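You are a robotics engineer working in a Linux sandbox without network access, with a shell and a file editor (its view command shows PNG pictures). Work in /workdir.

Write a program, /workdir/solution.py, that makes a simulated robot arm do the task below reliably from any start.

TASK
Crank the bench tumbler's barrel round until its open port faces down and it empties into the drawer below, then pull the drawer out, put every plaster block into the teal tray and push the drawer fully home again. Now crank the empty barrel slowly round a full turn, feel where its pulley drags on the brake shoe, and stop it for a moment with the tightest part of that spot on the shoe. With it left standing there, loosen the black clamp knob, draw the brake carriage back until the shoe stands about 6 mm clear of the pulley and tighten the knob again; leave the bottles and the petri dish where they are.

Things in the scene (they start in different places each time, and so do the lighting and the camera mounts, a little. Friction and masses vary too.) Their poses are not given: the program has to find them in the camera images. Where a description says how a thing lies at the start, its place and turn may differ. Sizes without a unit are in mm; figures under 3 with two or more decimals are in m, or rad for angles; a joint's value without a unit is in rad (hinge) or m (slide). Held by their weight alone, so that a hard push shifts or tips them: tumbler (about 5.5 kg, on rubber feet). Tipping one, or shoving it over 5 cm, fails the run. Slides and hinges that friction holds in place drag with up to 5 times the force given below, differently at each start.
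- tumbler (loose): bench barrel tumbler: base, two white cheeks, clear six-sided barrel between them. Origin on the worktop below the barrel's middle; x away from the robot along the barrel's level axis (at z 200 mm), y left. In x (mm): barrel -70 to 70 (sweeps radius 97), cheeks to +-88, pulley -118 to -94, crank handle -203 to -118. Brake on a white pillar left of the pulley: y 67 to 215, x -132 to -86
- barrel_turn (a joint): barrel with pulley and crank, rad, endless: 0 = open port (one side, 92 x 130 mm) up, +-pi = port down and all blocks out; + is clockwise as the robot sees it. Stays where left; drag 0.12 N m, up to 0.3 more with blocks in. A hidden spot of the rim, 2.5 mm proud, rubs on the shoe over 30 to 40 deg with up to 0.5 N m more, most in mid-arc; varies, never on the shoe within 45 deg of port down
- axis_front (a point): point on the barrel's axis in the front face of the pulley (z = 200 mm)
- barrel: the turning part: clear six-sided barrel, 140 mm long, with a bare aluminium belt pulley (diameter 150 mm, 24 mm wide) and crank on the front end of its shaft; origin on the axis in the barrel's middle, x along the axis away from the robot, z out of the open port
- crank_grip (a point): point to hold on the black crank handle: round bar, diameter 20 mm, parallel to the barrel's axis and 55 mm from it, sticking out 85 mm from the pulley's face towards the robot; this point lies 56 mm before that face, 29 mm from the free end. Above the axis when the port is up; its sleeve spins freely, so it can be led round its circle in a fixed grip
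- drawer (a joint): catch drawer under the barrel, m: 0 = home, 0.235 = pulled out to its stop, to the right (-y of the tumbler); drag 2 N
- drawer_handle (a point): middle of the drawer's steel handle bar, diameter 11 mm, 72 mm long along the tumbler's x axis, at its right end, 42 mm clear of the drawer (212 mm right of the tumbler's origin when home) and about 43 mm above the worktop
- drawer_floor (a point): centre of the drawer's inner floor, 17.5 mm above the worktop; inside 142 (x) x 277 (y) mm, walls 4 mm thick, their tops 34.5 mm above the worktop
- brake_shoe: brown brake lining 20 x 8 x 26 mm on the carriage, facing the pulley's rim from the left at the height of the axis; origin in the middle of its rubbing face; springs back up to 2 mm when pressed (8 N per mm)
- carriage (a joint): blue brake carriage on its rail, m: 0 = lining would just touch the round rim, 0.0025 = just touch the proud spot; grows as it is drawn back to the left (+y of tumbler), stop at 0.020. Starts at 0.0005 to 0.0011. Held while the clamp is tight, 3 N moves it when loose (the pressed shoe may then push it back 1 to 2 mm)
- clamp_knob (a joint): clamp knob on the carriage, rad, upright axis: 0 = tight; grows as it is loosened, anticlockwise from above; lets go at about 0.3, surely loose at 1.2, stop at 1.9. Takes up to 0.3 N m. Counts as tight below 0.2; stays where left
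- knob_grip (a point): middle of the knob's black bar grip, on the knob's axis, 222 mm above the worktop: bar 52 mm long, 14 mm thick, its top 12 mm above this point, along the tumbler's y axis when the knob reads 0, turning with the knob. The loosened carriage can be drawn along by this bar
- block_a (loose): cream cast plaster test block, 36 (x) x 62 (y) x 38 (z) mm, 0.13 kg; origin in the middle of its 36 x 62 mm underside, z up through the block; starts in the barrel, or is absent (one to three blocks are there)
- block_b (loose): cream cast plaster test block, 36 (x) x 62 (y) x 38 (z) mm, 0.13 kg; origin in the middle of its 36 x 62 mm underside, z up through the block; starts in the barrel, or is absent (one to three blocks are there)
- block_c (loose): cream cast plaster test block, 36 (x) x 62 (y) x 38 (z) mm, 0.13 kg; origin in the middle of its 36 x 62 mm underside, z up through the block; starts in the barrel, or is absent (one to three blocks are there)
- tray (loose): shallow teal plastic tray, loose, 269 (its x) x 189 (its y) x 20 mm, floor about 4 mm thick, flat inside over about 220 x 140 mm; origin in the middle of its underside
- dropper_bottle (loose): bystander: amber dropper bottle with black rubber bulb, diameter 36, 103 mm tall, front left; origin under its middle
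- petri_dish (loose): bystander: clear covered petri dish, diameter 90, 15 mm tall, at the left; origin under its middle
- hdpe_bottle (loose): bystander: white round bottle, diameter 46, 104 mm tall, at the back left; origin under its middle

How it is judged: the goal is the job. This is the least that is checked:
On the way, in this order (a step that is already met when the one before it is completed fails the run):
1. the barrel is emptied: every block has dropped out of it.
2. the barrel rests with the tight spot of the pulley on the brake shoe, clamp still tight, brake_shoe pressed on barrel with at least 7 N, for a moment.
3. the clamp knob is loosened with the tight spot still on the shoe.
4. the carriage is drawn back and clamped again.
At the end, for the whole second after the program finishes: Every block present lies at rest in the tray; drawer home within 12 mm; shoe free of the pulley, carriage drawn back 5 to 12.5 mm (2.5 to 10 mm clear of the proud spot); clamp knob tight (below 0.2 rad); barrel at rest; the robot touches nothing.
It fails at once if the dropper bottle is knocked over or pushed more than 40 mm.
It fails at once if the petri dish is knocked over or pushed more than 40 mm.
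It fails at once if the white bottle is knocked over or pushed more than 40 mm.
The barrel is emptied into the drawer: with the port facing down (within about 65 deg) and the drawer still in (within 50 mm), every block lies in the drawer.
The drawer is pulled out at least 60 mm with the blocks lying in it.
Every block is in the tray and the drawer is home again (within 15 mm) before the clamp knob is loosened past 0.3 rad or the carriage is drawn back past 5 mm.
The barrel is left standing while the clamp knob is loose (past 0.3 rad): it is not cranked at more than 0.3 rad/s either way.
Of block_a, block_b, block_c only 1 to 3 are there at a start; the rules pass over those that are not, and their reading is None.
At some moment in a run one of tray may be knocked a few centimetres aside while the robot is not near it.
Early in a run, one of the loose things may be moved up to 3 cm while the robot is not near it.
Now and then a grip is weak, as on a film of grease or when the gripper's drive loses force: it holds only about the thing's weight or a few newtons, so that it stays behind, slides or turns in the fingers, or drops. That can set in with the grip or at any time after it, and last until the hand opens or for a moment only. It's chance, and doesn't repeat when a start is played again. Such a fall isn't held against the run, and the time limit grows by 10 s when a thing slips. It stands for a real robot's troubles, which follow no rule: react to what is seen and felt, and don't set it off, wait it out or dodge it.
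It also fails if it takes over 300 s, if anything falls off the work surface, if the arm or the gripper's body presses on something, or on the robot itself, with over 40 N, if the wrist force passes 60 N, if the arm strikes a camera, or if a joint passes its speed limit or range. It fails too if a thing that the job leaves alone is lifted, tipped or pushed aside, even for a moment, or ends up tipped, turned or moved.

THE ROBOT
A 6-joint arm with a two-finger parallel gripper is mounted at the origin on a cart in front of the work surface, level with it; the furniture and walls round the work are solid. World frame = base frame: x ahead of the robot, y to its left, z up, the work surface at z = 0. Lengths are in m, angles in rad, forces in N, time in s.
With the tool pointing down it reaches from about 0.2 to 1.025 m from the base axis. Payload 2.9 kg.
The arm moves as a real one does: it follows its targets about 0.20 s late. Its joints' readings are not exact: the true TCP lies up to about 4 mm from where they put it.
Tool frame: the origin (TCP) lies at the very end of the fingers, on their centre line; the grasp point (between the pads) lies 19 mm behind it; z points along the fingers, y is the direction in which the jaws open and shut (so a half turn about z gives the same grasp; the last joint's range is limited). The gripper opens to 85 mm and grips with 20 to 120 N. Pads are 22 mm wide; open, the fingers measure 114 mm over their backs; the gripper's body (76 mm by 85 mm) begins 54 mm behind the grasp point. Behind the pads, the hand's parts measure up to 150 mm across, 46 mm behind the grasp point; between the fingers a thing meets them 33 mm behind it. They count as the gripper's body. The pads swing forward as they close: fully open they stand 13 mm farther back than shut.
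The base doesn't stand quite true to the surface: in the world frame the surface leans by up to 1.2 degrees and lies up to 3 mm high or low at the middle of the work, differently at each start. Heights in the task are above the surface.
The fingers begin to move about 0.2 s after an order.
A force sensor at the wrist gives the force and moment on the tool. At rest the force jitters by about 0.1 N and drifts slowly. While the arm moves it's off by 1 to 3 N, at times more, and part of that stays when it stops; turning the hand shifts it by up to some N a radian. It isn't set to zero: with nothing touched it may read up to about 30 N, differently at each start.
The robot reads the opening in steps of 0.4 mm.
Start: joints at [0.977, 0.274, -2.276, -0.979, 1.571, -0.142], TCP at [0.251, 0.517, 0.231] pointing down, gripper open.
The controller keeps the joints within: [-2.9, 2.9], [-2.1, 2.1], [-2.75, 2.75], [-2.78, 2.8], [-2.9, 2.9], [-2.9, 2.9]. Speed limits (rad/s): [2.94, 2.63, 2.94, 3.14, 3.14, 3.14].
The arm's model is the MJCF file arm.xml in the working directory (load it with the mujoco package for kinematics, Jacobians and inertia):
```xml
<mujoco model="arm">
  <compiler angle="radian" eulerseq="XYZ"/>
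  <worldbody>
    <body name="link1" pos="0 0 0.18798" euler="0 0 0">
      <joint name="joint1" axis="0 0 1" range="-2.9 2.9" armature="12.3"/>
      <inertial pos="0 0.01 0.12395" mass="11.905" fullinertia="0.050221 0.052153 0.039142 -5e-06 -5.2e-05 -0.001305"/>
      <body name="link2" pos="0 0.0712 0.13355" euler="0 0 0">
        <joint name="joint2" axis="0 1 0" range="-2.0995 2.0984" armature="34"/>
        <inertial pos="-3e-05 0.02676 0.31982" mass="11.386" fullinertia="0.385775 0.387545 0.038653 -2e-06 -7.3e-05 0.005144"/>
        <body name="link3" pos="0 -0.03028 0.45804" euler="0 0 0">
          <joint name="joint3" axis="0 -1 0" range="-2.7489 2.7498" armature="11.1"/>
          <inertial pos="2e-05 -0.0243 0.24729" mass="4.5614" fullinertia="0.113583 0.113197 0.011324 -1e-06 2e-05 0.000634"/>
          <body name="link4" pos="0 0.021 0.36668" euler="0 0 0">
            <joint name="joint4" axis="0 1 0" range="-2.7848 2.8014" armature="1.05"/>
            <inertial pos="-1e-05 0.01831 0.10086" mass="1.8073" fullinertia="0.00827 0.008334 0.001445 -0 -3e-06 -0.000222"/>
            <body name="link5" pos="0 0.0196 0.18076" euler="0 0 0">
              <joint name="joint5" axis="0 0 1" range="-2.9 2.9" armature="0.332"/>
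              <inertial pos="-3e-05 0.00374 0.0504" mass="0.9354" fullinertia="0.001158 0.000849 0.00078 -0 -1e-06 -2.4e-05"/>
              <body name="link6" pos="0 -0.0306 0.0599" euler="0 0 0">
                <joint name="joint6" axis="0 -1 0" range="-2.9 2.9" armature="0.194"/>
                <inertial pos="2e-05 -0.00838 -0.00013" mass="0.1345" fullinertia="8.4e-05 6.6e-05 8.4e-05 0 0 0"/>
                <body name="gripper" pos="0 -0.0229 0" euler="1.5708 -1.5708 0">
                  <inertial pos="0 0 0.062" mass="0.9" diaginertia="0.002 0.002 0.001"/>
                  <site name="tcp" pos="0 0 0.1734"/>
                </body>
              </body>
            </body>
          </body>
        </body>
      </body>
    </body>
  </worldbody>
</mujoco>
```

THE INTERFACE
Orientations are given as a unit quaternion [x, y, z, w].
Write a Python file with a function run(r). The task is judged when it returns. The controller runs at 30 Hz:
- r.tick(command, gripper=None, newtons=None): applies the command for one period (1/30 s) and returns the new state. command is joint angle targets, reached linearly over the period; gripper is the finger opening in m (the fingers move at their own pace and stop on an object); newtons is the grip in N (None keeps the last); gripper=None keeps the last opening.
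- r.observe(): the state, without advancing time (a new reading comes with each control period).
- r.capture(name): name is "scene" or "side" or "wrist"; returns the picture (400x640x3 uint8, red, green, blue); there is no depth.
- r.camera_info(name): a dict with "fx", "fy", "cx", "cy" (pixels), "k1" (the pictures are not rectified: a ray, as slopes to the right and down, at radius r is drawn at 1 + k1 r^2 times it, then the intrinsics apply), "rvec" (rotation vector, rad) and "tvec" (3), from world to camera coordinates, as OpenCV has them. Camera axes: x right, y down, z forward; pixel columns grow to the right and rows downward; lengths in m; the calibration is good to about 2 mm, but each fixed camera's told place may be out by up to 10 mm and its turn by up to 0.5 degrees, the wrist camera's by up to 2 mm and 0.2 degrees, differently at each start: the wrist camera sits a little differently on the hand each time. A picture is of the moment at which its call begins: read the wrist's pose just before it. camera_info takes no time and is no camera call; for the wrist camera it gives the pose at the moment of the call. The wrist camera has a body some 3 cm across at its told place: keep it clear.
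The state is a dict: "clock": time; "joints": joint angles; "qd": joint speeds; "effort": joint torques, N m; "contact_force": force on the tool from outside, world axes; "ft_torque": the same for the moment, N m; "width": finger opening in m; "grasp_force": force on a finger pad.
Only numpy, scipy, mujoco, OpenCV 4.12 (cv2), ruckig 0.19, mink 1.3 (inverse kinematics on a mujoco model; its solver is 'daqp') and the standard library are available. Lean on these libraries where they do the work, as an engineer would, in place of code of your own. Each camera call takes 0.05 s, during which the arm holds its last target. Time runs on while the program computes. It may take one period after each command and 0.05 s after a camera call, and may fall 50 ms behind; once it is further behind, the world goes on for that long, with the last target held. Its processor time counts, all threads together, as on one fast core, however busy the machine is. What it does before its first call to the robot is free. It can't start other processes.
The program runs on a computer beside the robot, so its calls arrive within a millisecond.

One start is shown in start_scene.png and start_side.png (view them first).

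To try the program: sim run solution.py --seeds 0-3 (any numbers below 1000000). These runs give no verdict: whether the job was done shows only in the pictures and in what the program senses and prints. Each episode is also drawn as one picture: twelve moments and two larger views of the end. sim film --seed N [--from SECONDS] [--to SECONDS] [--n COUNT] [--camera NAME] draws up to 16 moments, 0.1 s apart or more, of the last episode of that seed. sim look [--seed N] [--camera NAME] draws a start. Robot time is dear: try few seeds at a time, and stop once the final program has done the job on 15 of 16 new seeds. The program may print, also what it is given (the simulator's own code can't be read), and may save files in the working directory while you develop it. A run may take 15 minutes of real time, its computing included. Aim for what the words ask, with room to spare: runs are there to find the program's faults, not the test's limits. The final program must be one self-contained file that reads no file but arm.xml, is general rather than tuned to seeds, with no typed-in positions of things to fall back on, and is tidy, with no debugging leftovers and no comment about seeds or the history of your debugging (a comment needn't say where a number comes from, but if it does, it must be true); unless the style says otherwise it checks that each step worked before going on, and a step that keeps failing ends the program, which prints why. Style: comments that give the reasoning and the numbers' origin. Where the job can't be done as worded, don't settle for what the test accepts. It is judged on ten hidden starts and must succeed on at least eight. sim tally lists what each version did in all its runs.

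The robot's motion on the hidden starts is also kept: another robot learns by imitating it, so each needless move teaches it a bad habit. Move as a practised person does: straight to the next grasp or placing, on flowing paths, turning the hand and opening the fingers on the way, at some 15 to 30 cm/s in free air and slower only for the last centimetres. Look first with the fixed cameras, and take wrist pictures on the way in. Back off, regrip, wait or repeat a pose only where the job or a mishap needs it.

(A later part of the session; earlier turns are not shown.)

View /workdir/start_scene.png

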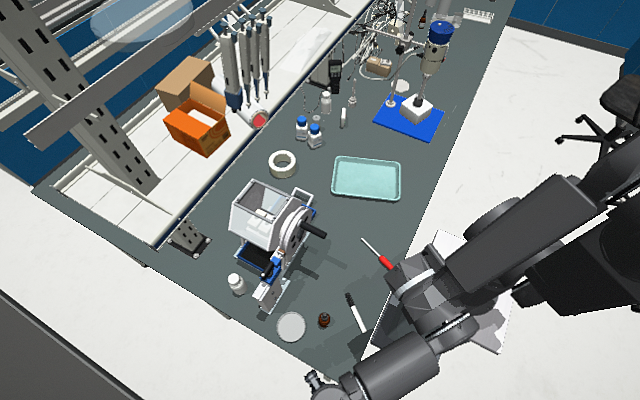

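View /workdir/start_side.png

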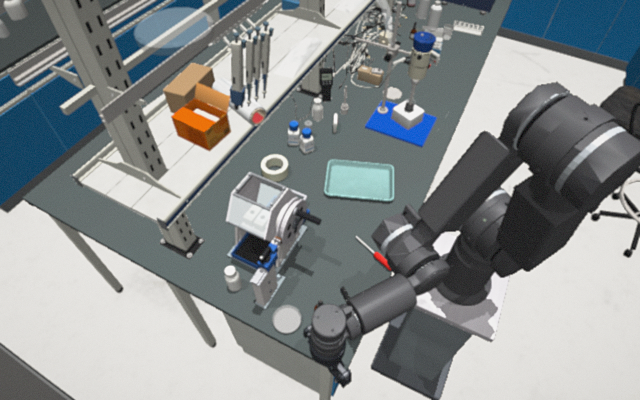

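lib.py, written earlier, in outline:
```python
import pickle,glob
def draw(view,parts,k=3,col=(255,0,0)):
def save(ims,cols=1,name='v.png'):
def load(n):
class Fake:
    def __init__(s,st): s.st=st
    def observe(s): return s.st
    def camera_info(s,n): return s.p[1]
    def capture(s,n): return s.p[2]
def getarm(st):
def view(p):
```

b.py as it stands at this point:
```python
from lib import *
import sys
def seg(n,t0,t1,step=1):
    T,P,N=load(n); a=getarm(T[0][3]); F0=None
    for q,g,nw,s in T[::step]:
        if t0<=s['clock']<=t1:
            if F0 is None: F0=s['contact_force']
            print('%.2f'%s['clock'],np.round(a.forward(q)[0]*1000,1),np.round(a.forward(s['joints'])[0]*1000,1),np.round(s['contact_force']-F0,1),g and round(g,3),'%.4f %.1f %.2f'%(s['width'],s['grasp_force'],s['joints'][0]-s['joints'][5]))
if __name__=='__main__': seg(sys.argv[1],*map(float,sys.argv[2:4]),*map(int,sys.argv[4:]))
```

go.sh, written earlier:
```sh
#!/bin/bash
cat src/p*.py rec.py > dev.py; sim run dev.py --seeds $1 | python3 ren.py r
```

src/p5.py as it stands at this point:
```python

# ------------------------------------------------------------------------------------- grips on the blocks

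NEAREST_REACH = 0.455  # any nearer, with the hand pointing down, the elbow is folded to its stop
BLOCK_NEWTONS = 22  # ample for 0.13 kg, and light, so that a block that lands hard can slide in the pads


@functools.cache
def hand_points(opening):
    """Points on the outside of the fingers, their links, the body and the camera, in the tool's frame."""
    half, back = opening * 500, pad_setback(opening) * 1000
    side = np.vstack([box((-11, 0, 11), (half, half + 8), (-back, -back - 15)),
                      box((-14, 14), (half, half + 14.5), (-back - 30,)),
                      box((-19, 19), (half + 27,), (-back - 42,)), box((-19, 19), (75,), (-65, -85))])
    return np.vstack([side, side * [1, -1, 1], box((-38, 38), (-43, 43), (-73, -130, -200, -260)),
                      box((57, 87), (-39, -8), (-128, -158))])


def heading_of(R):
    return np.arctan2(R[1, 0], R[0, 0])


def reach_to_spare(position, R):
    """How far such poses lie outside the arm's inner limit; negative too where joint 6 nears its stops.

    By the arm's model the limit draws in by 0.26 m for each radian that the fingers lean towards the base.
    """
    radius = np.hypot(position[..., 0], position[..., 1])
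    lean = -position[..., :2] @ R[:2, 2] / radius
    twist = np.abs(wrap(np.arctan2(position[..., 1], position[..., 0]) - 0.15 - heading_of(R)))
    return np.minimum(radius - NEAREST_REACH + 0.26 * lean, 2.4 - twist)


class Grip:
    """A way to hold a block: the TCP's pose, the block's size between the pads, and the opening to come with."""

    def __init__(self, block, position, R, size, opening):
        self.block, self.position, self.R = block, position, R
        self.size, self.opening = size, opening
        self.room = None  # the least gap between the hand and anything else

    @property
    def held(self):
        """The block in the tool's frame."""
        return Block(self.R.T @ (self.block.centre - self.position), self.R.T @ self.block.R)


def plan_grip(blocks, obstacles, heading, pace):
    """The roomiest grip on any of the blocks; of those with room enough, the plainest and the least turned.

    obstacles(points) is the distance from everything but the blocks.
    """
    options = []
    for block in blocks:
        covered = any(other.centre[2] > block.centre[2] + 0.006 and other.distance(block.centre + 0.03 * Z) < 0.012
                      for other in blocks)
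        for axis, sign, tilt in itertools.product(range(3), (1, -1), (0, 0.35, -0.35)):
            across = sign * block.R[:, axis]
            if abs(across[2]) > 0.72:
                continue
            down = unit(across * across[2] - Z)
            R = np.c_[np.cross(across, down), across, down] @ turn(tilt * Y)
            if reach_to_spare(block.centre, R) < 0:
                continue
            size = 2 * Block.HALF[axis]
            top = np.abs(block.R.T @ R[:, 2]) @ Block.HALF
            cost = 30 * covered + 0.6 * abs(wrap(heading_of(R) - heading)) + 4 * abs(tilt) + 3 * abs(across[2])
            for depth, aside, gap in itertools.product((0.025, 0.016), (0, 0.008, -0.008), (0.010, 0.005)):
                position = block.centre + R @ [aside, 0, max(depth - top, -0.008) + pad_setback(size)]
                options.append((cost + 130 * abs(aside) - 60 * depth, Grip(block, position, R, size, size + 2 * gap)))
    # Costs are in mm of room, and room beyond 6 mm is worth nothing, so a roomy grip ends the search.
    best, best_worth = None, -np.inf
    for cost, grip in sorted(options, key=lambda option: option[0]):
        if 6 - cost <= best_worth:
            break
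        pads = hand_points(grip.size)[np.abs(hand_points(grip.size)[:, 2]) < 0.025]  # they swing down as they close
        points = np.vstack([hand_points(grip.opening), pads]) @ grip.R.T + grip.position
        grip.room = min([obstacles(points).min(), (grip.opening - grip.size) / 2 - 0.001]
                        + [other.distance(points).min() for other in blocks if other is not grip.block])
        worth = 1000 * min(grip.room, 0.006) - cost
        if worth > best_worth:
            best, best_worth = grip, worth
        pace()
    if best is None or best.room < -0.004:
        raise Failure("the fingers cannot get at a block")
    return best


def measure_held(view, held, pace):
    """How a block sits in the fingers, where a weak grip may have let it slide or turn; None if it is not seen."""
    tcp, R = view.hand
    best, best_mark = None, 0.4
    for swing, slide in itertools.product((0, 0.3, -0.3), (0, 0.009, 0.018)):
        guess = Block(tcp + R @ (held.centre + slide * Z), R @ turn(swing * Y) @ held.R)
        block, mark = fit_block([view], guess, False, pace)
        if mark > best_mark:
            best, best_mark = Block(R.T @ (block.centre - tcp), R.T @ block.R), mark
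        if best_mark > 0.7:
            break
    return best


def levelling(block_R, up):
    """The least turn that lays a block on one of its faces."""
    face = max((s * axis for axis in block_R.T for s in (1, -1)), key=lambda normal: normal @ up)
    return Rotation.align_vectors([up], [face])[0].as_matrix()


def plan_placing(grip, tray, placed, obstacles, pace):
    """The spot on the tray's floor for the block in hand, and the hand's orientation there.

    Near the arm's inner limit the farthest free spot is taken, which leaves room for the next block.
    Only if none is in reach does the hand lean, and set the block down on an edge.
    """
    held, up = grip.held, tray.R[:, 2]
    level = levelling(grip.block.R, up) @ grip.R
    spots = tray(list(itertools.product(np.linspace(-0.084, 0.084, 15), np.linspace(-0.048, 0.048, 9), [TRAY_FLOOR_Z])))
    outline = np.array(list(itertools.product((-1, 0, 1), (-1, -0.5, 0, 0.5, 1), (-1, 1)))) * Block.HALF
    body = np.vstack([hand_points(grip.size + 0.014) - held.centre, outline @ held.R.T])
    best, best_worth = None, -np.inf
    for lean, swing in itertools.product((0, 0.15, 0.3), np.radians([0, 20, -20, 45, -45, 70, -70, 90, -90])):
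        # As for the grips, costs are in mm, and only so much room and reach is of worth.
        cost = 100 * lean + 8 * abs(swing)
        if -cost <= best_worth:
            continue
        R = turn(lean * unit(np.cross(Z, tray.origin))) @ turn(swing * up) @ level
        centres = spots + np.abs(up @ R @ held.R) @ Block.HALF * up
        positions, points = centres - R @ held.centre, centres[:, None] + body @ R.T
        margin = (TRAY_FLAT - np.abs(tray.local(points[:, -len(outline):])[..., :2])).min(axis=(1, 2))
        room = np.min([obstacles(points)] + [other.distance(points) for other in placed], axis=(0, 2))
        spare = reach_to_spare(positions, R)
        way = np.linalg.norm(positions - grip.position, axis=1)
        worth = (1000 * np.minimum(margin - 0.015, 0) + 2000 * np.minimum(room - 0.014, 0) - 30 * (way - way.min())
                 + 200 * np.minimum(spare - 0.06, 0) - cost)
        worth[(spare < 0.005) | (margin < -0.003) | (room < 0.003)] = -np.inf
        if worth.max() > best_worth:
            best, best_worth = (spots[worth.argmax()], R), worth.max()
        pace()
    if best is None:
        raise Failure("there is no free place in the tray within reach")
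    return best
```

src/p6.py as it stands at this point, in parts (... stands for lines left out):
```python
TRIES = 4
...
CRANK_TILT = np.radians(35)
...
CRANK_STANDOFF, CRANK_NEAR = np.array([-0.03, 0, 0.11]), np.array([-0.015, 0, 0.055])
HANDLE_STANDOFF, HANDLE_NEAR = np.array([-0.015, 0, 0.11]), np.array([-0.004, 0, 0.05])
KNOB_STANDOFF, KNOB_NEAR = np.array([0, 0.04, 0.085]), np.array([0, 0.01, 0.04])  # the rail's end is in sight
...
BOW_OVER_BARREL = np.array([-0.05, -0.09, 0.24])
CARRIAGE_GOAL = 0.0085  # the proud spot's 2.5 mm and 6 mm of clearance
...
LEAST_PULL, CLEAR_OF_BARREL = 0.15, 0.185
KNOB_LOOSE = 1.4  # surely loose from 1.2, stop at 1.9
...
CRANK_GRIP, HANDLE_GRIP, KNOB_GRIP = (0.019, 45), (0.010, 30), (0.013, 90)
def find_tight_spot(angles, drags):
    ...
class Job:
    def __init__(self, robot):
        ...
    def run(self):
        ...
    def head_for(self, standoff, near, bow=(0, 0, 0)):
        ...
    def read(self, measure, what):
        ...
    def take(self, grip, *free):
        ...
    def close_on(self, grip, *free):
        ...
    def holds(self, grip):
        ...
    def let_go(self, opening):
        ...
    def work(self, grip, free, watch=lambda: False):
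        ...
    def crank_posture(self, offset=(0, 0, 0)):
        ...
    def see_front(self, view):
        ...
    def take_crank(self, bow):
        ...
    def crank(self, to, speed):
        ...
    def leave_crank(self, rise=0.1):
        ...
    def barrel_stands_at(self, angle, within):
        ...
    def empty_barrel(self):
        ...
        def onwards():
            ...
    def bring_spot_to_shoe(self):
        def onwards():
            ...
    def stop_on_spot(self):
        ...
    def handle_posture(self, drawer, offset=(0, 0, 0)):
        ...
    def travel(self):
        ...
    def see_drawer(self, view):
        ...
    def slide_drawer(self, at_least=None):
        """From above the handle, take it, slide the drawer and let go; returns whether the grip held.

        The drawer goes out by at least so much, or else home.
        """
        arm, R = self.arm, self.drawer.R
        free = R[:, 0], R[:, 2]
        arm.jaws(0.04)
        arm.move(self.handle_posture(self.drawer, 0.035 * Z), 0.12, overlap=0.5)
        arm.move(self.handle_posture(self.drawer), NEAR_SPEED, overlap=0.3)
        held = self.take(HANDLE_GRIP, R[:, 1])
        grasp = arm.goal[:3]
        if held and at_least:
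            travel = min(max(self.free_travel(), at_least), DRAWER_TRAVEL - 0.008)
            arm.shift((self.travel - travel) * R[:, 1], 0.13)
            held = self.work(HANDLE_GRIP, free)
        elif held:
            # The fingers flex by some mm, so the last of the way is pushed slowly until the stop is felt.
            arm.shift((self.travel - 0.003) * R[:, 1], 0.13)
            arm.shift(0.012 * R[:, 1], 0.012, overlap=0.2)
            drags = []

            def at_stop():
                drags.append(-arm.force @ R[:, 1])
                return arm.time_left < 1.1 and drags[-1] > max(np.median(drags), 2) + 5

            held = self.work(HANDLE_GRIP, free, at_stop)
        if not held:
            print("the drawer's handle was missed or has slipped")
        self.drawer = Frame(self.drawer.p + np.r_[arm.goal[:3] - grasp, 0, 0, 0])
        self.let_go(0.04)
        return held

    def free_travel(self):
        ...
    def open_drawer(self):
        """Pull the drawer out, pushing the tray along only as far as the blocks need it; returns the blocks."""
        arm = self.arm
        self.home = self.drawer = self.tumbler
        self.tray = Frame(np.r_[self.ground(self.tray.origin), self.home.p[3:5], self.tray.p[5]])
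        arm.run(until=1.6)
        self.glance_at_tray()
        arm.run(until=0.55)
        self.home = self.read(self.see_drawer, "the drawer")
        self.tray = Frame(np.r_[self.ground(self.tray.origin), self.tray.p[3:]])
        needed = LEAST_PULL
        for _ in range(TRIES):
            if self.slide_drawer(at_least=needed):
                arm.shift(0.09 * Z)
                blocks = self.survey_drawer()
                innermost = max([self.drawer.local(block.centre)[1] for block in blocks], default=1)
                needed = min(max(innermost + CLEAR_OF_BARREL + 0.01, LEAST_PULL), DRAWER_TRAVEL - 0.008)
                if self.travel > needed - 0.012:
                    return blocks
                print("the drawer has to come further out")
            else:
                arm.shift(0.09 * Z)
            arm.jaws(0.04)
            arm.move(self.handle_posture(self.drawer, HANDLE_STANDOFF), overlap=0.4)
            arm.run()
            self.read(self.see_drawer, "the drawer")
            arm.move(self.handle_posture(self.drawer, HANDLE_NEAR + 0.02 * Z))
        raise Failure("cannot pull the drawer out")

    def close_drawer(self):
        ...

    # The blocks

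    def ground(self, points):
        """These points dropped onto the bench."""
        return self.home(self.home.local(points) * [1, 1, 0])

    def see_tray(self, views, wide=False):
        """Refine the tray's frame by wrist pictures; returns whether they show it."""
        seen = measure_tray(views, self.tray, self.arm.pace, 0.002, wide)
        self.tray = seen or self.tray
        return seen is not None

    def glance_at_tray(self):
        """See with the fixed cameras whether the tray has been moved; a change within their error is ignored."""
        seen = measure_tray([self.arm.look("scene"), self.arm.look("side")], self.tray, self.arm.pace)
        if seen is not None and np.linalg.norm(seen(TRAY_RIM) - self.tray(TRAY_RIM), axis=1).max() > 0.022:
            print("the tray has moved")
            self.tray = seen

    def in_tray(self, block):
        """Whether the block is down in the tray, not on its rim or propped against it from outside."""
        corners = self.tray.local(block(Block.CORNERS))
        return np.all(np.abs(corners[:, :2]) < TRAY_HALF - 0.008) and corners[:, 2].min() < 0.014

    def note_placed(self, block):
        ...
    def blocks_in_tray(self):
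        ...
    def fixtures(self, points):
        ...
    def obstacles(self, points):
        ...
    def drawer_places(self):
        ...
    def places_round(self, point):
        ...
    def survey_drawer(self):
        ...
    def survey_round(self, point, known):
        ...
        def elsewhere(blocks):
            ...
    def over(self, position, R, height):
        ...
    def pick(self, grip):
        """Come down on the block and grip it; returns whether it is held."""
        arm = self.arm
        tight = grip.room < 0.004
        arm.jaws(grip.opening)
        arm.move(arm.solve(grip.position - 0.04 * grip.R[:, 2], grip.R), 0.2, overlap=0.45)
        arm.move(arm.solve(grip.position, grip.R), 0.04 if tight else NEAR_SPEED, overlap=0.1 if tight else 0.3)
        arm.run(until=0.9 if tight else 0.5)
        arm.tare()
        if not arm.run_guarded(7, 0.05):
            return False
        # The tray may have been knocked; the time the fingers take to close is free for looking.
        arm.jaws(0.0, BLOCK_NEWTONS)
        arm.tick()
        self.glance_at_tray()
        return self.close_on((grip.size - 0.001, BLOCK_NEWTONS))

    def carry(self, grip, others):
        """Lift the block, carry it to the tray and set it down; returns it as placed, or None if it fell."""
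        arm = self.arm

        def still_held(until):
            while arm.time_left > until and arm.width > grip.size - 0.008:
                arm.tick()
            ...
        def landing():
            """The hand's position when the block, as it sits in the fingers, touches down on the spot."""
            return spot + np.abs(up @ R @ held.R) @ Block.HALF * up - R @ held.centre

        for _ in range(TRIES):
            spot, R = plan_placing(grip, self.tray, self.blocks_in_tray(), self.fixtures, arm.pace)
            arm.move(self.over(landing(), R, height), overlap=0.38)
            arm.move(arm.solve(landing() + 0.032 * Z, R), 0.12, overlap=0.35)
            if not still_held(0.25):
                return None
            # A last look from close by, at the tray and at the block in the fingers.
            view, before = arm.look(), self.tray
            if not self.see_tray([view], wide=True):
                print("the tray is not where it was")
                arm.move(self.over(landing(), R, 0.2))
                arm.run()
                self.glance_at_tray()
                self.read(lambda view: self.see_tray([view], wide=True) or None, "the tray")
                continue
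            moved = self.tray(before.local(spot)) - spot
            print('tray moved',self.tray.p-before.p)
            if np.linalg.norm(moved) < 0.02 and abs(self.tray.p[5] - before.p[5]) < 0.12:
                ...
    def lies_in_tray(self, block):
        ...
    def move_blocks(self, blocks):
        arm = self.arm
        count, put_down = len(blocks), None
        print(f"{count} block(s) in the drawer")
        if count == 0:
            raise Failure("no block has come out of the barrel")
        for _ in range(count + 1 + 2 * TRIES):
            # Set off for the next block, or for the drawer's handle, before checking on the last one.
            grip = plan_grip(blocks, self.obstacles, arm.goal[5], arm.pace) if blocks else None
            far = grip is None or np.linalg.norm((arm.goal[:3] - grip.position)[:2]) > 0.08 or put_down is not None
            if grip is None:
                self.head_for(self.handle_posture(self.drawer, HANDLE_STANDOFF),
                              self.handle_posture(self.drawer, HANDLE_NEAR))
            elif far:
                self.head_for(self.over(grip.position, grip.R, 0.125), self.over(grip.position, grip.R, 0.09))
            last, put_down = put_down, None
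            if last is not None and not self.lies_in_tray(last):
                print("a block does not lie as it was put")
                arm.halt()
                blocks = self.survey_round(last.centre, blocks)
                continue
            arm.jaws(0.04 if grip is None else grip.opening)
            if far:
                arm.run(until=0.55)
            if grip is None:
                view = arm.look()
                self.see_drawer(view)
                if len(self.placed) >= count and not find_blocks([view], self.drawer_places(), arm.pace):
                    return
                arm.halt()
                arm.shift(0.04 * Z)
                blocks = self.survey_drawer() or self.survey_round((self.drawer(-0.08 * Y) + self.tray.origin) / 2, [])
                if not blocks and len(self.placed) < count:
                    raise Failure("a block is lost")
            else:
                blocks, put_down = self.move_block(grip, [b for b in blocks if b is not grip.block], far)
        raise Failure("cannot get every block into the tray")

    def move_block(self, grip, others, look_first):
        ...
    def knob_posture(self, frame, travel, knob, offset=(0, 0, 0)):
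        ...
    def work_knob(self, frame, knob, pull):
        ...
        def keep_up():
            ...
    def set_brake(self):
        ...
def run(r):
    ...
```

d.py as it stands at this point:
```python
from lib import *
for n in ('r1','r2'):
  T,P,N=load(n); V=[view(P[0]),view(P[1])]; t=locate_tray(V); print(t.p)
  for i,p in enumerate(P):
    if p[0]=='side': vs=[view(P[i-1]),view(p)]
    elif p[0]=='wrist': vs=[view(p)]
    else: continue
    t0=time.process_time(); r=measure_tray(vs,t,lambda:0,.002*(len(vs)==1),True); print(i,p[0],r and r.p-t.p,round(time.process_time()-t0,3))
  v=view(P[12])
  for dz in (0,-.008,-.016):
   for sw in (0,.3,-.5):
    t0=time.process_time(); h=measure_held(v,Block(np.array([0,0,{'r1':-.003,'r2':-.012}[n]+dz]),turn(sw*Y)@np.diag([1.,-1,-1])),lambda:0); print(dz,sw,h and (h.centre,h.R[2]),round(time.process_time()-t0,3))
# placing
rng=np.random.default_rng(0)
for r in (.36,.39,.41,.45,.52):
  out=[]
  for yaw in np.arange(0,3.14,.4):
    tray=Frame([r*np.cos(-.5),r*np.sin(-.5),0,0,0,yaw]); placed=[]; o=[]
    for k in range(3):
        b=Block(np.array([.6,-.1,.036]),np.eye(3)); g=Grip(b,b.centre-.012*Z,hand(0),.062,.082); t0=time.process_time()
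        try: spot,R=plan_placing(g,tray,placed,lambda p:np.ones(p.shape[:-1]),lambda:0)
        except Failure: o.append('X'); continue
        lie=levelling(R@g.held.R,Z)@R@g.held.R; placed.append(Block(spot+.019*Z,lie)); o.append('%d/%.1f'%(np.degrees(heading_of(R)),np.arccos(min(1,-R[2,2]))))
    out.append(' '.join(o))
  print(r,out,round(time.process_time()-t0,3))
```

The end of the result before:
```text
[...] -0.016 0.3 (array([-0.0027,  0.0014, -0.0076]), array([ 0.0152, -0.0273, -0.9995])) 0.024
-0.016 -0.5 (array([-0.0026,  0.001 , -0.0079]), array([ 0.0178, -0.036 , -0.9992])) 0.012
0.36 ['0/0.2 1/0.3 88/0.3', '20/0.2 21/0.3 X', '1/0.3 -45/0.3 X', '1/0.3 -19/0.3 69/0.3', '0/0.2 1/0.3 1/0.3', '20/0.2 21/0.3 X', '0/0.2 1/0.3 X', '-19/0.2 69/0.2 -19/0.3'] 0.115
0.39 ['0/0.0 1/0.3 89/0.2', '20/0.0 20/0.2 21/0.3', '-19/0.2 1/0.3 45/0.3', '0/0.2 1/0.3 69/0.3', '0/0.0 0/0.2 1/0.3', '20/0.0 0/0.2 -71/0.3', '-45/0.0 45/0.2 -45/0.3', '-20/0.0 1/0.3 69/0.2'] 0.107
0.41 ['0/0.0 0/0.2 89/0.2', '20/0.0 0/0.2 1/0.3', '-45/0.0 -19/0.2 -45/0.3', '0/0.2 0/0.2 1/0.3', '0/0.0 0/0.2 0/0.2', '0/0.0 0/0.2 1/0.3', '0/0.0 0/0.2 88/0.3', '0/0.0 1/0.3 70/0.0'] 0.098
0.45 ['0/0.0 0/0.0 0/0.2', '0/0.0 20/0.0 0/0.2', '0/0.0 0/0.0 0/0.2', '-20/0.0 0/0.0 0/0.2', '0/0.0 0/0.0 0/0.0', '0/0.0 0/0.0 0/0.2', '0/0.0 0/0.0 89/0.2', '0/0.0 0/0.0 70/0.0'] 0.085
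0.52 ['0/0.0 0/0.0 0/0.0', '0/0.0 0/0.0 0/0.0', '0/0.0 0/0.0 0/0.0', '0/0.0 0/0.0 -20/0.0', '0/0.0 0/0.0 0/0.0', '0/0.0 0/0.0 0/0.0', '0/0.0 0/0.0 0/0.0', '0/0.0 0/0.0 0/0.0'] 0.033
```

```bash
cd /workdir && cat > ed.py <<'E'
def sub(f,a,b):
    f='src/p%d.py'%f; s=open(f).read(); assert s.count(a)==1,(f,a,s.count(a)); open(f,'w').write(s.replace(a,b))
def between(f,a,b,new):
    f='src/p%d.py'%f; s=open(f).read(); assert s.count(a)==1,(f,a); i=s.index(a); j=s.index(b,i) if b else len(s); open(f,'w').write(s[:i]+new+s[j:])
E
python3 - <<'E'
from ed import *
between(5,'''    body = np.vstack([hand_points(grip.size''',None,'''    body = np.vstack([outline @ held.R.T, hand_points(grip.size + 0.014) - held.centre])
    for lean in (0, 0.15, 0.3, 0.45):
        best, best_worth = None, -np.inf
        for swing in np.radians([0, 20, -20, 45, -45, 70, -70, 90, -90]):
            # As for the grips, costs are in mm, and only so much room and reach is of worth.
            if -8 * abs(swing) <= best_worth:
                break
            R = turn(lean * unit(np.cross(Z, tray.origin))) @ turn(swing * up) @ level
            centres = spots + np.abs(up @ R @ held.R) @ Block.HALF * up
            positions, points = centres - R @ held.centre, centres[:, None] + body @ R.T
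            local = tray.local(points)
            inside = (TRAY_FLAT - np.abs(local[..., :2])).min(axis=-1)
            over_wall = local[..., 2] - np.clip(TRAY_FLOOR_Z - inside, TRAY_FLOOR_Z, TRAY_RIM_Z)
            margin, fingers = inside[:, :len(outline)].min(axis=1), over_wall[:, len(outline):].min(axis=1)
            room = np.min([obstacles(points)] + [other.distance(points) for other in placed], axis=(0, 2))
            spare = reach_to_spare(positions, R)
            way = np.linalg.norm(positions - grip.position, axis=1)
            worth = (1000 * np.minimum(margin - 0.018, 0) + 2000 * np.minimum(room - 0.014, 0)
                     + 200 * np.minimum(spare - 0.06, 0) - 30 * (way - way.min()) - 8 * abs(swing))
            worth[(spare < 0.005) | (margin < 0) | (room < 0.006) | (fingers < 0.004)] = -np.inf
            if worth.max() > best_worth:
                best, best_worth = (spots[worth.argmax()], R), worth.max()
            pace()
        if best is not None:
            return best
    raise Failure("there is no free place in the tray within reach")
''')
between(6,'    def glance_at_tray(','    def in_tray(','')
between(6,'''        arm.run(until=1.6)
''','        needed = LEAST_PULL','''        arm.run(until=0.55)
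        self.home = self.read(self.see_drawer, "the drawer")
        self.tray = Frame(np.r_[self.ground(self.tray.origin), self.home.p[3:5], self.tray.p[5]])
''')
sub(6,'''        self.home = self.drawer = self.tumbler
        self.tray = Frame(np.r_[self.ground(self.tray.origin), self.home.p[3:5], self.tray.p[5]])
''','''        self.home = self.drawer = self.tumbler
''')
between(6,'''        if not arm.run_guarded(7, 0.05):''','''    def carry(''','''        return arm.run_guarded(7, 0.05) and self.close_on((grip.size - 0.001, BLOCK_NEWTONS))

''')
sub(6,'''                self.glance_at_tray()
''','')
sub(6,'''        held = self.take(HANDLE_GRIP, R[:, 1])
''','''        if at_least:  # if the tray is near the drawer's way, it is in sight from here
            self.see_tray([arm.look()])
        held = self.take(HANDLE_GRIP, R[:, 1])
''')
sub(6,'''            self.read(self.see_drawer, "the drawer")
        return find_blocks(views, self.drawer_places(), arm.pace)
''','''            self.read(self.see_drawer, "the drawer")
        if self.travel > self.free_travel():  # the drawer may have pushed the tray along
            self.see_tray(views, wide=True)
        return find_blocks(views, self.drawer_places(), arm.pace)
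''')
sub(6,'''    def see_tray(self, views, wide=False):
        """Refine the tray's frame by wrist pictures; returns whether they show it."""
        seen = measure_tray(views, self.tray, self.arm.pace, 0.002, wide)
        self.tray = seen or self.tray
        return seen is not None
''','''    def see_tray(self, views, wide=False):
        """Take the tray's frame from wrist pictures, if they show it."""
        seen = measure_tray(views, self.tray, self.arm.pace, 0.002, wide)
        self.tray = seen or self.tray
        return seen
''')
sub(6,'if not self.see_tray([view], wide=True):','if self.see_tray([view], wide=True) is None:')
sub(6,'wide=True) or None,','wide=True),')
sub(6,"np.linalg.norm(moved) < 0.02 and","np.linalg.norm(moved) < 0.03 and")
E
sed -i "s/for n in ('r1','r2'):/for n in ():/" d.py; python3 d.py; time ./go.sh 4-7
```

```text
0.36 ['0/0.2 1/0.3 88/0.3', '20/0.2 21/0.3 22/0.5', '-45/0.2 -45/0.3 -19/0.5', '-19/0.3 -19/0.3 69/0.5', '0/0.2 1/0.3 88/0.3', '20/0.2 21/0.3 -72/0.5', '-45/0.2 -45/0.3 45/0.3', '-19/0.2 69/0.2 -19/0.3'] 0.15
0.39 ['0/0.0 89/0.2 0/0.2', '20/0.0 20/0.2 21/0.3', '-45/0.2 -45/0.2 -45/0.3', '-19/0.2 -19/0.2 45/0.3', '0/0.0 0/0.2 0/0.2', '20/0.0 20/0.2 -71/0.3', '-45/0.0 45/0.2 -45/0.3', '-20/0.0 69/0.2 1/0.3'] 0.14
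0.41 ['0/0.0 0/0.2 89/0.2', '20/0.0 0/0.2 -70/0.2', '-45/0.0 -45/0.2 -45/0.2', '-20/0.0 0/0.2 69/0.2', '0/0.0 0/0.2 0/0.2', '20/0.0 20/0.2 -70/0.2', '0/0.0 45/0.0 1/0.3', '0/0.0 70/0.0 0/0.2'] 0.088
0.45 ['0/0.0 0/0.0 0/0.2', '0/0.0 20/0.0 -70/0.0', '0/0.0 0/0.0 0/0.2', '0/0.0 0/0.0 0/0.2', '0/0.0 0/0.0 0/0.0', '0/0.0 0/0.0 -70/0.0', '0/0.0 0/0.0 89/0.2', '0/0.0 0/0.0 70/0.0'] 0.045
0.52 ['0/0.0 0/0.0 0/0.0', '0/0.0 0/0.0 0/0.0', '0/0.0 0/0.0 0/0.0', '0/0.0 0/0.0 -20/0.0', '0/0.0 0/0.0 0/0.0', '0/0.0 -45/0.0 0/0.0', '0/0.0 -45/0.0 0/0.0', '0/0.0 0/0.0 0/0.0'] 0.035
seed 4: ran (62.97 s, 0.18 s of it while the program computed)
  peaks (forces smoothed over 0.04 s; joint_speed as a share of its limit): {'wrist_N': 29.32, 'joint_speed': 0.57}
  printed:
    11.3 barrel stands at 3.095, wanted 3.142
    19.4 1 block(s) in the drawer
    19.4 grip size 0.062 room 0.0090 head -0.05 [ 0.0393 -0.0831  0.0365] [0. 0. 1.]
    23.0 tray moved [-0.0001 -0.0009 -0.0015  0.      0.     -0.0043]
    23.1 held (array([-0.0006,  0.0013,  0.001 ]), array([-0.0299, -0.0619, -0.012 ]))
    25.2 placed 1.01 [ 0.0471 -0.0093  0.0192] [-0.0022 -0.002  -0.0041]
    30.2 the drawer is 0.3 mm from home
    50.5 the tight spot, at 29 deg, adds 9.1 N; 9.7 N on stopping
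    52.1 barrel stands at 6.819, wanted 6.782
    54.7 the carriage is at 0.8 mm, the knob at 0.00 rad
    61.7 the carriage is at 9.0 mm, the knob at -0.01 rad
    61.7 done
seed 5: ran (24.79 s, 0.17 s of it while the program computed)
  peaks (forces smoothed over 0.04 s; joint_speed as a share of its limit): {'wrist_N': 20.37, 'joint_speed': 0.55}
  printed:
    11.6 barrel stands at 3.110, wanted 3.142
    20.4 2 block(s) in the drawer
    20.5 grip size 0.038 room 0.0018 head -0.01 [ 0.0412 -0.0458  0.0364] [-0.0143  0.6961  0.7178]
    23.5 giving up: there is no free place in the tray within reach
seed 6: stopped at 21.23 s: the force at the wrist passed 60 N (21.23 s, 0.18 s of it while the program computed)
  peaks (forces smoothed over 0.04 s; joint_speed as a share of its limit): {'wrist_N': 74.51, 'joint_speed': 0.53}
  printed:
    11.4 barrel stands at 3.094, wanted 3.142
    20.0 1 block(s) in the drawer
    20.0 grip size 0.036 room 0.0090 head 0.01 [ 0.0298 -0.0582  0.0365] [0. 0. 1.]
    21.2 missed a block
seed 7: ran (74.26 s, 0.19 s of it while the program computed)
  peaks (forces smoothed over 0.04 s; joint_speed as a share of its limit): {'wrist_N': 24.99, 'joint_speed': 0.55}
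  printed:
    11.5 barrel stands at 3.110, wanted 3.142
    19.8 2 block(s) in the drawer
    19.9 grip size 0.062 room 0.0090 head -0.03 [ 0.0001 -0.0449  0.0365] [0. 0. 1.]
    23.5 tray moved [-0.0079  0.0185 -0.0013  0.      0.     -0.0093]
    23.6 held (array([-0.0033,  0.0009,  0.0061]), array([ 0.0089, -0.0065,  0.0013]))
    23.6 the block has shifted in the fingers
    26.2 placed 1.03 [-0.0361 -0.0249  0.0177] [ 0.0008  0.0003 -0.0055]
    26.7 refit 1.03 [ 0.0002 -0.0007  0.    ]
    26.7 grip size 0.062 room 0.0090 head -0.01 [-0.0416 -0.0678  0.0338] [-0.024   0.0402  0.9989]
    30.2 the tray is not where it was
    32.7 tray moved [-0.0002  0.0003  0.0002  0.      0.      0.0019]
    32.8 held (array([-0.0001,  0.0009, -0.0023]), array([-0.052 , -0.0182, -0.0024]))
    35.1 placed 1.00 [-0.0615  0.0373  0.0173] [-0.0003 -0.0017 -0.0057]
    40.5 the drawer is -0.8 mm from home
    59.4 the tight spot, at -87 deg, adds 13.0 N; 12.9 N on stopping
    60.9 barrel stands at 11.028, wanted 11.044
    63.8 the carriage is at 0.8 mm, the knob at 0.01 rad
    73.0 the carriage is at 8.7 mm, the knob at -0.01 rad
    73.0 done
seed 4 drawn, picture: /workdir/pics/film_31_4.png
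seed 5 drawn, picture: /workdir/pics/film_31_5.png
seed 6 drawn, picture: /workdir/pics/film_31_6.png
seed 7 drawn, picture: /workdir/pics/film_31_7.png
4 run

real	2m23.882s
user	0m0.085s
sys	0m0.021s
```

```bash
cd /workdir && cat > g.py <<'E'
from lib import *
import sys
ims=[]
for a in sys.argv[1:]:
    n,sel=a.split(':'); T,P,N=load(n)
    for i in eval('np.r_['+sel.replace('-',':')+']'):
        if i>=len(P): continue
        p=P[i]; im=p[2].copy(); cv2.putText(im,'%s %d %s %.1f'%(n,i,p[0],p[3]['clock']),(5,15),0,.5,(255,255,0)); ims.append(im)
save(ims,3)
E
python3 g.py r5:5,7,8 r6:5,7,8 r7:8-14; python3 b.py r6 20.4 21.4
```

View /workdir/v.png

```text
20.40 [ 613.7 -170.   121.5] [ 598.3 -172.6  148.4] [0. 0. 0.] 0.056 0.0564 0.0 -0.01
20.43 [ 617.2 -169.3  116.4] [ 600.7 -172.4  145. ] [ 0.7 -0.2  0.2] 0.056 0.0560 0.0 -0.01
20.47 [ 621.  -168.8  111. ] [ 603.3 -172.1  141. ] [ 0.9 -0.2 -0.1] 0.056 0.0560 0.0 -0.00
20.50 [ 625.  -168.4  104.7] [ 606.1 -171.6  136.5] [ 0.2 -0.3 -0. ] 0.056 0.0560 0.0 -0.00
20.53 [ 628.7 -167.9   99.1] [ 608.9 -171.   131.6] [ 0.2 -0.6 -0.1] 0.056 0.0560 0.0 -0.00
20.57 [ 632.1 -167.2   93.7] [ 611.9 -170.4  126.5] [ 1.3 -0.9  0.5] 0.056 0.0560 0.0 -0.00
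20.60 [ 635.2 -166.7   88.7] [ 615.  -169.7  121.2] [ 0.1 -0.6 -0.2] 0.056 0.0560 0.0 -0.00
20.63 [ 638.1 -166.1   84.3] [ 618.2 -169.1  115.7] [ 0.2 -0.2 -0.5] 0.056 0.0560 0.0 -0.00
20.67 [ 640.5 -165.7   80.2] [ 621.6 -168.5  110.2] [ 0.4 -0.3 -0.9] 0.056 0.0560 0.0 0.00
20.70 [ 642.5 -165.4   76.5] [ 624.9 -167.9  104.7] [ 0.5 -0.9 -0.4] 0.056 0.0560 0.0 0.00
20.73 [ 643.9 -165.1   73.1] [ 628.2 -167.3   99.3] [ 0.5 -0.4 -0.2] 0.056 0.0560 0.0 0.00
20.77 [ 644.9 -165.    69.7] [ 631.3 -166.8   94.1] [ 0.7 -0.7 -0.3] 0.056 0.0560 0.0 0.00
20.80 [ 645.4 -164.9   66.5] [ 634.1 -166.2   89.2] [ 0.8 -1.  -1.4] 0.056 0.0560 0.0 0.00
20.83 [ 645.7 -164.8   63.5] [ 636.6 -165.8   84.7] [ 1.  -0.8 -0.1] 0.056 0.0560 0.0 0.00
20.87 [ 645.8 -164.8   60.7] [ 638.7 -165.4   80.4] [ 0.9 -1.  -0.5] 0.056 0.0560 0.0 0.00
20.90 [ 645.9 -164.8   58. ] [ 640.5 -165.1   76.5] [ 0.8 -0.2 -0.7] 0.056 0.0560 0.0 0.01
20.93 [ 645.9 -164.8   55.3] [ 641.9 -164.8   72.9] [ 1.  -0.3 -0.5] 0.056 0.0560 0.0 0.01
20.97 [ 645.8 -164.7   52.5] [ 642.9 -164.6   69.5] [ 0.4  0.1 -0.5] 0.056 0.0560 0.0 0.01
21.00 [ 645.7 -164.5   49.8] [ 643.6 -164.5   66.4] [ 0.6 -0.6 -0.7] 0.056 0.0560 0.0 0.01
21.03 [ 645.7 -164.4   47. ] [ 644.2 -164.5   63.5] [ 0.7 -1.1 -1.4] 0.056 0.0560 0.0 0.01
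21.07 [ 645.6 -164.2   44.3] [ 644.5 -164.5   60.6] [ 0.9 -0.4 -0.9] 0.056 0.0560 0.0 0.01
21.10 [ 645.6 -164.2   41.5] [ 644.8 -164.4   57.9] [ 1.5 -1.  -0.3] 0.056 0.0560 0.0 0.01
21.13 [ 645.5 -164.1   38.9] [ 644.9 -164.4   55.2] [ 0.7 -0.6 -0.8] 0.056 0.0560 0.0 0.01
21.17 [ 645.4 -164.1   36.6] [ 645.1 -164.4   52.6] [ 0.6 -0.5 -0.7] 0.056 0.0560 0.0 0.01
21.20 [ 645.4 -164.1   34.7] [ 645.4 -164.4   50.1] [-15.9   5.3  50.4] 0.056 0.0560 27.1 0.01
```

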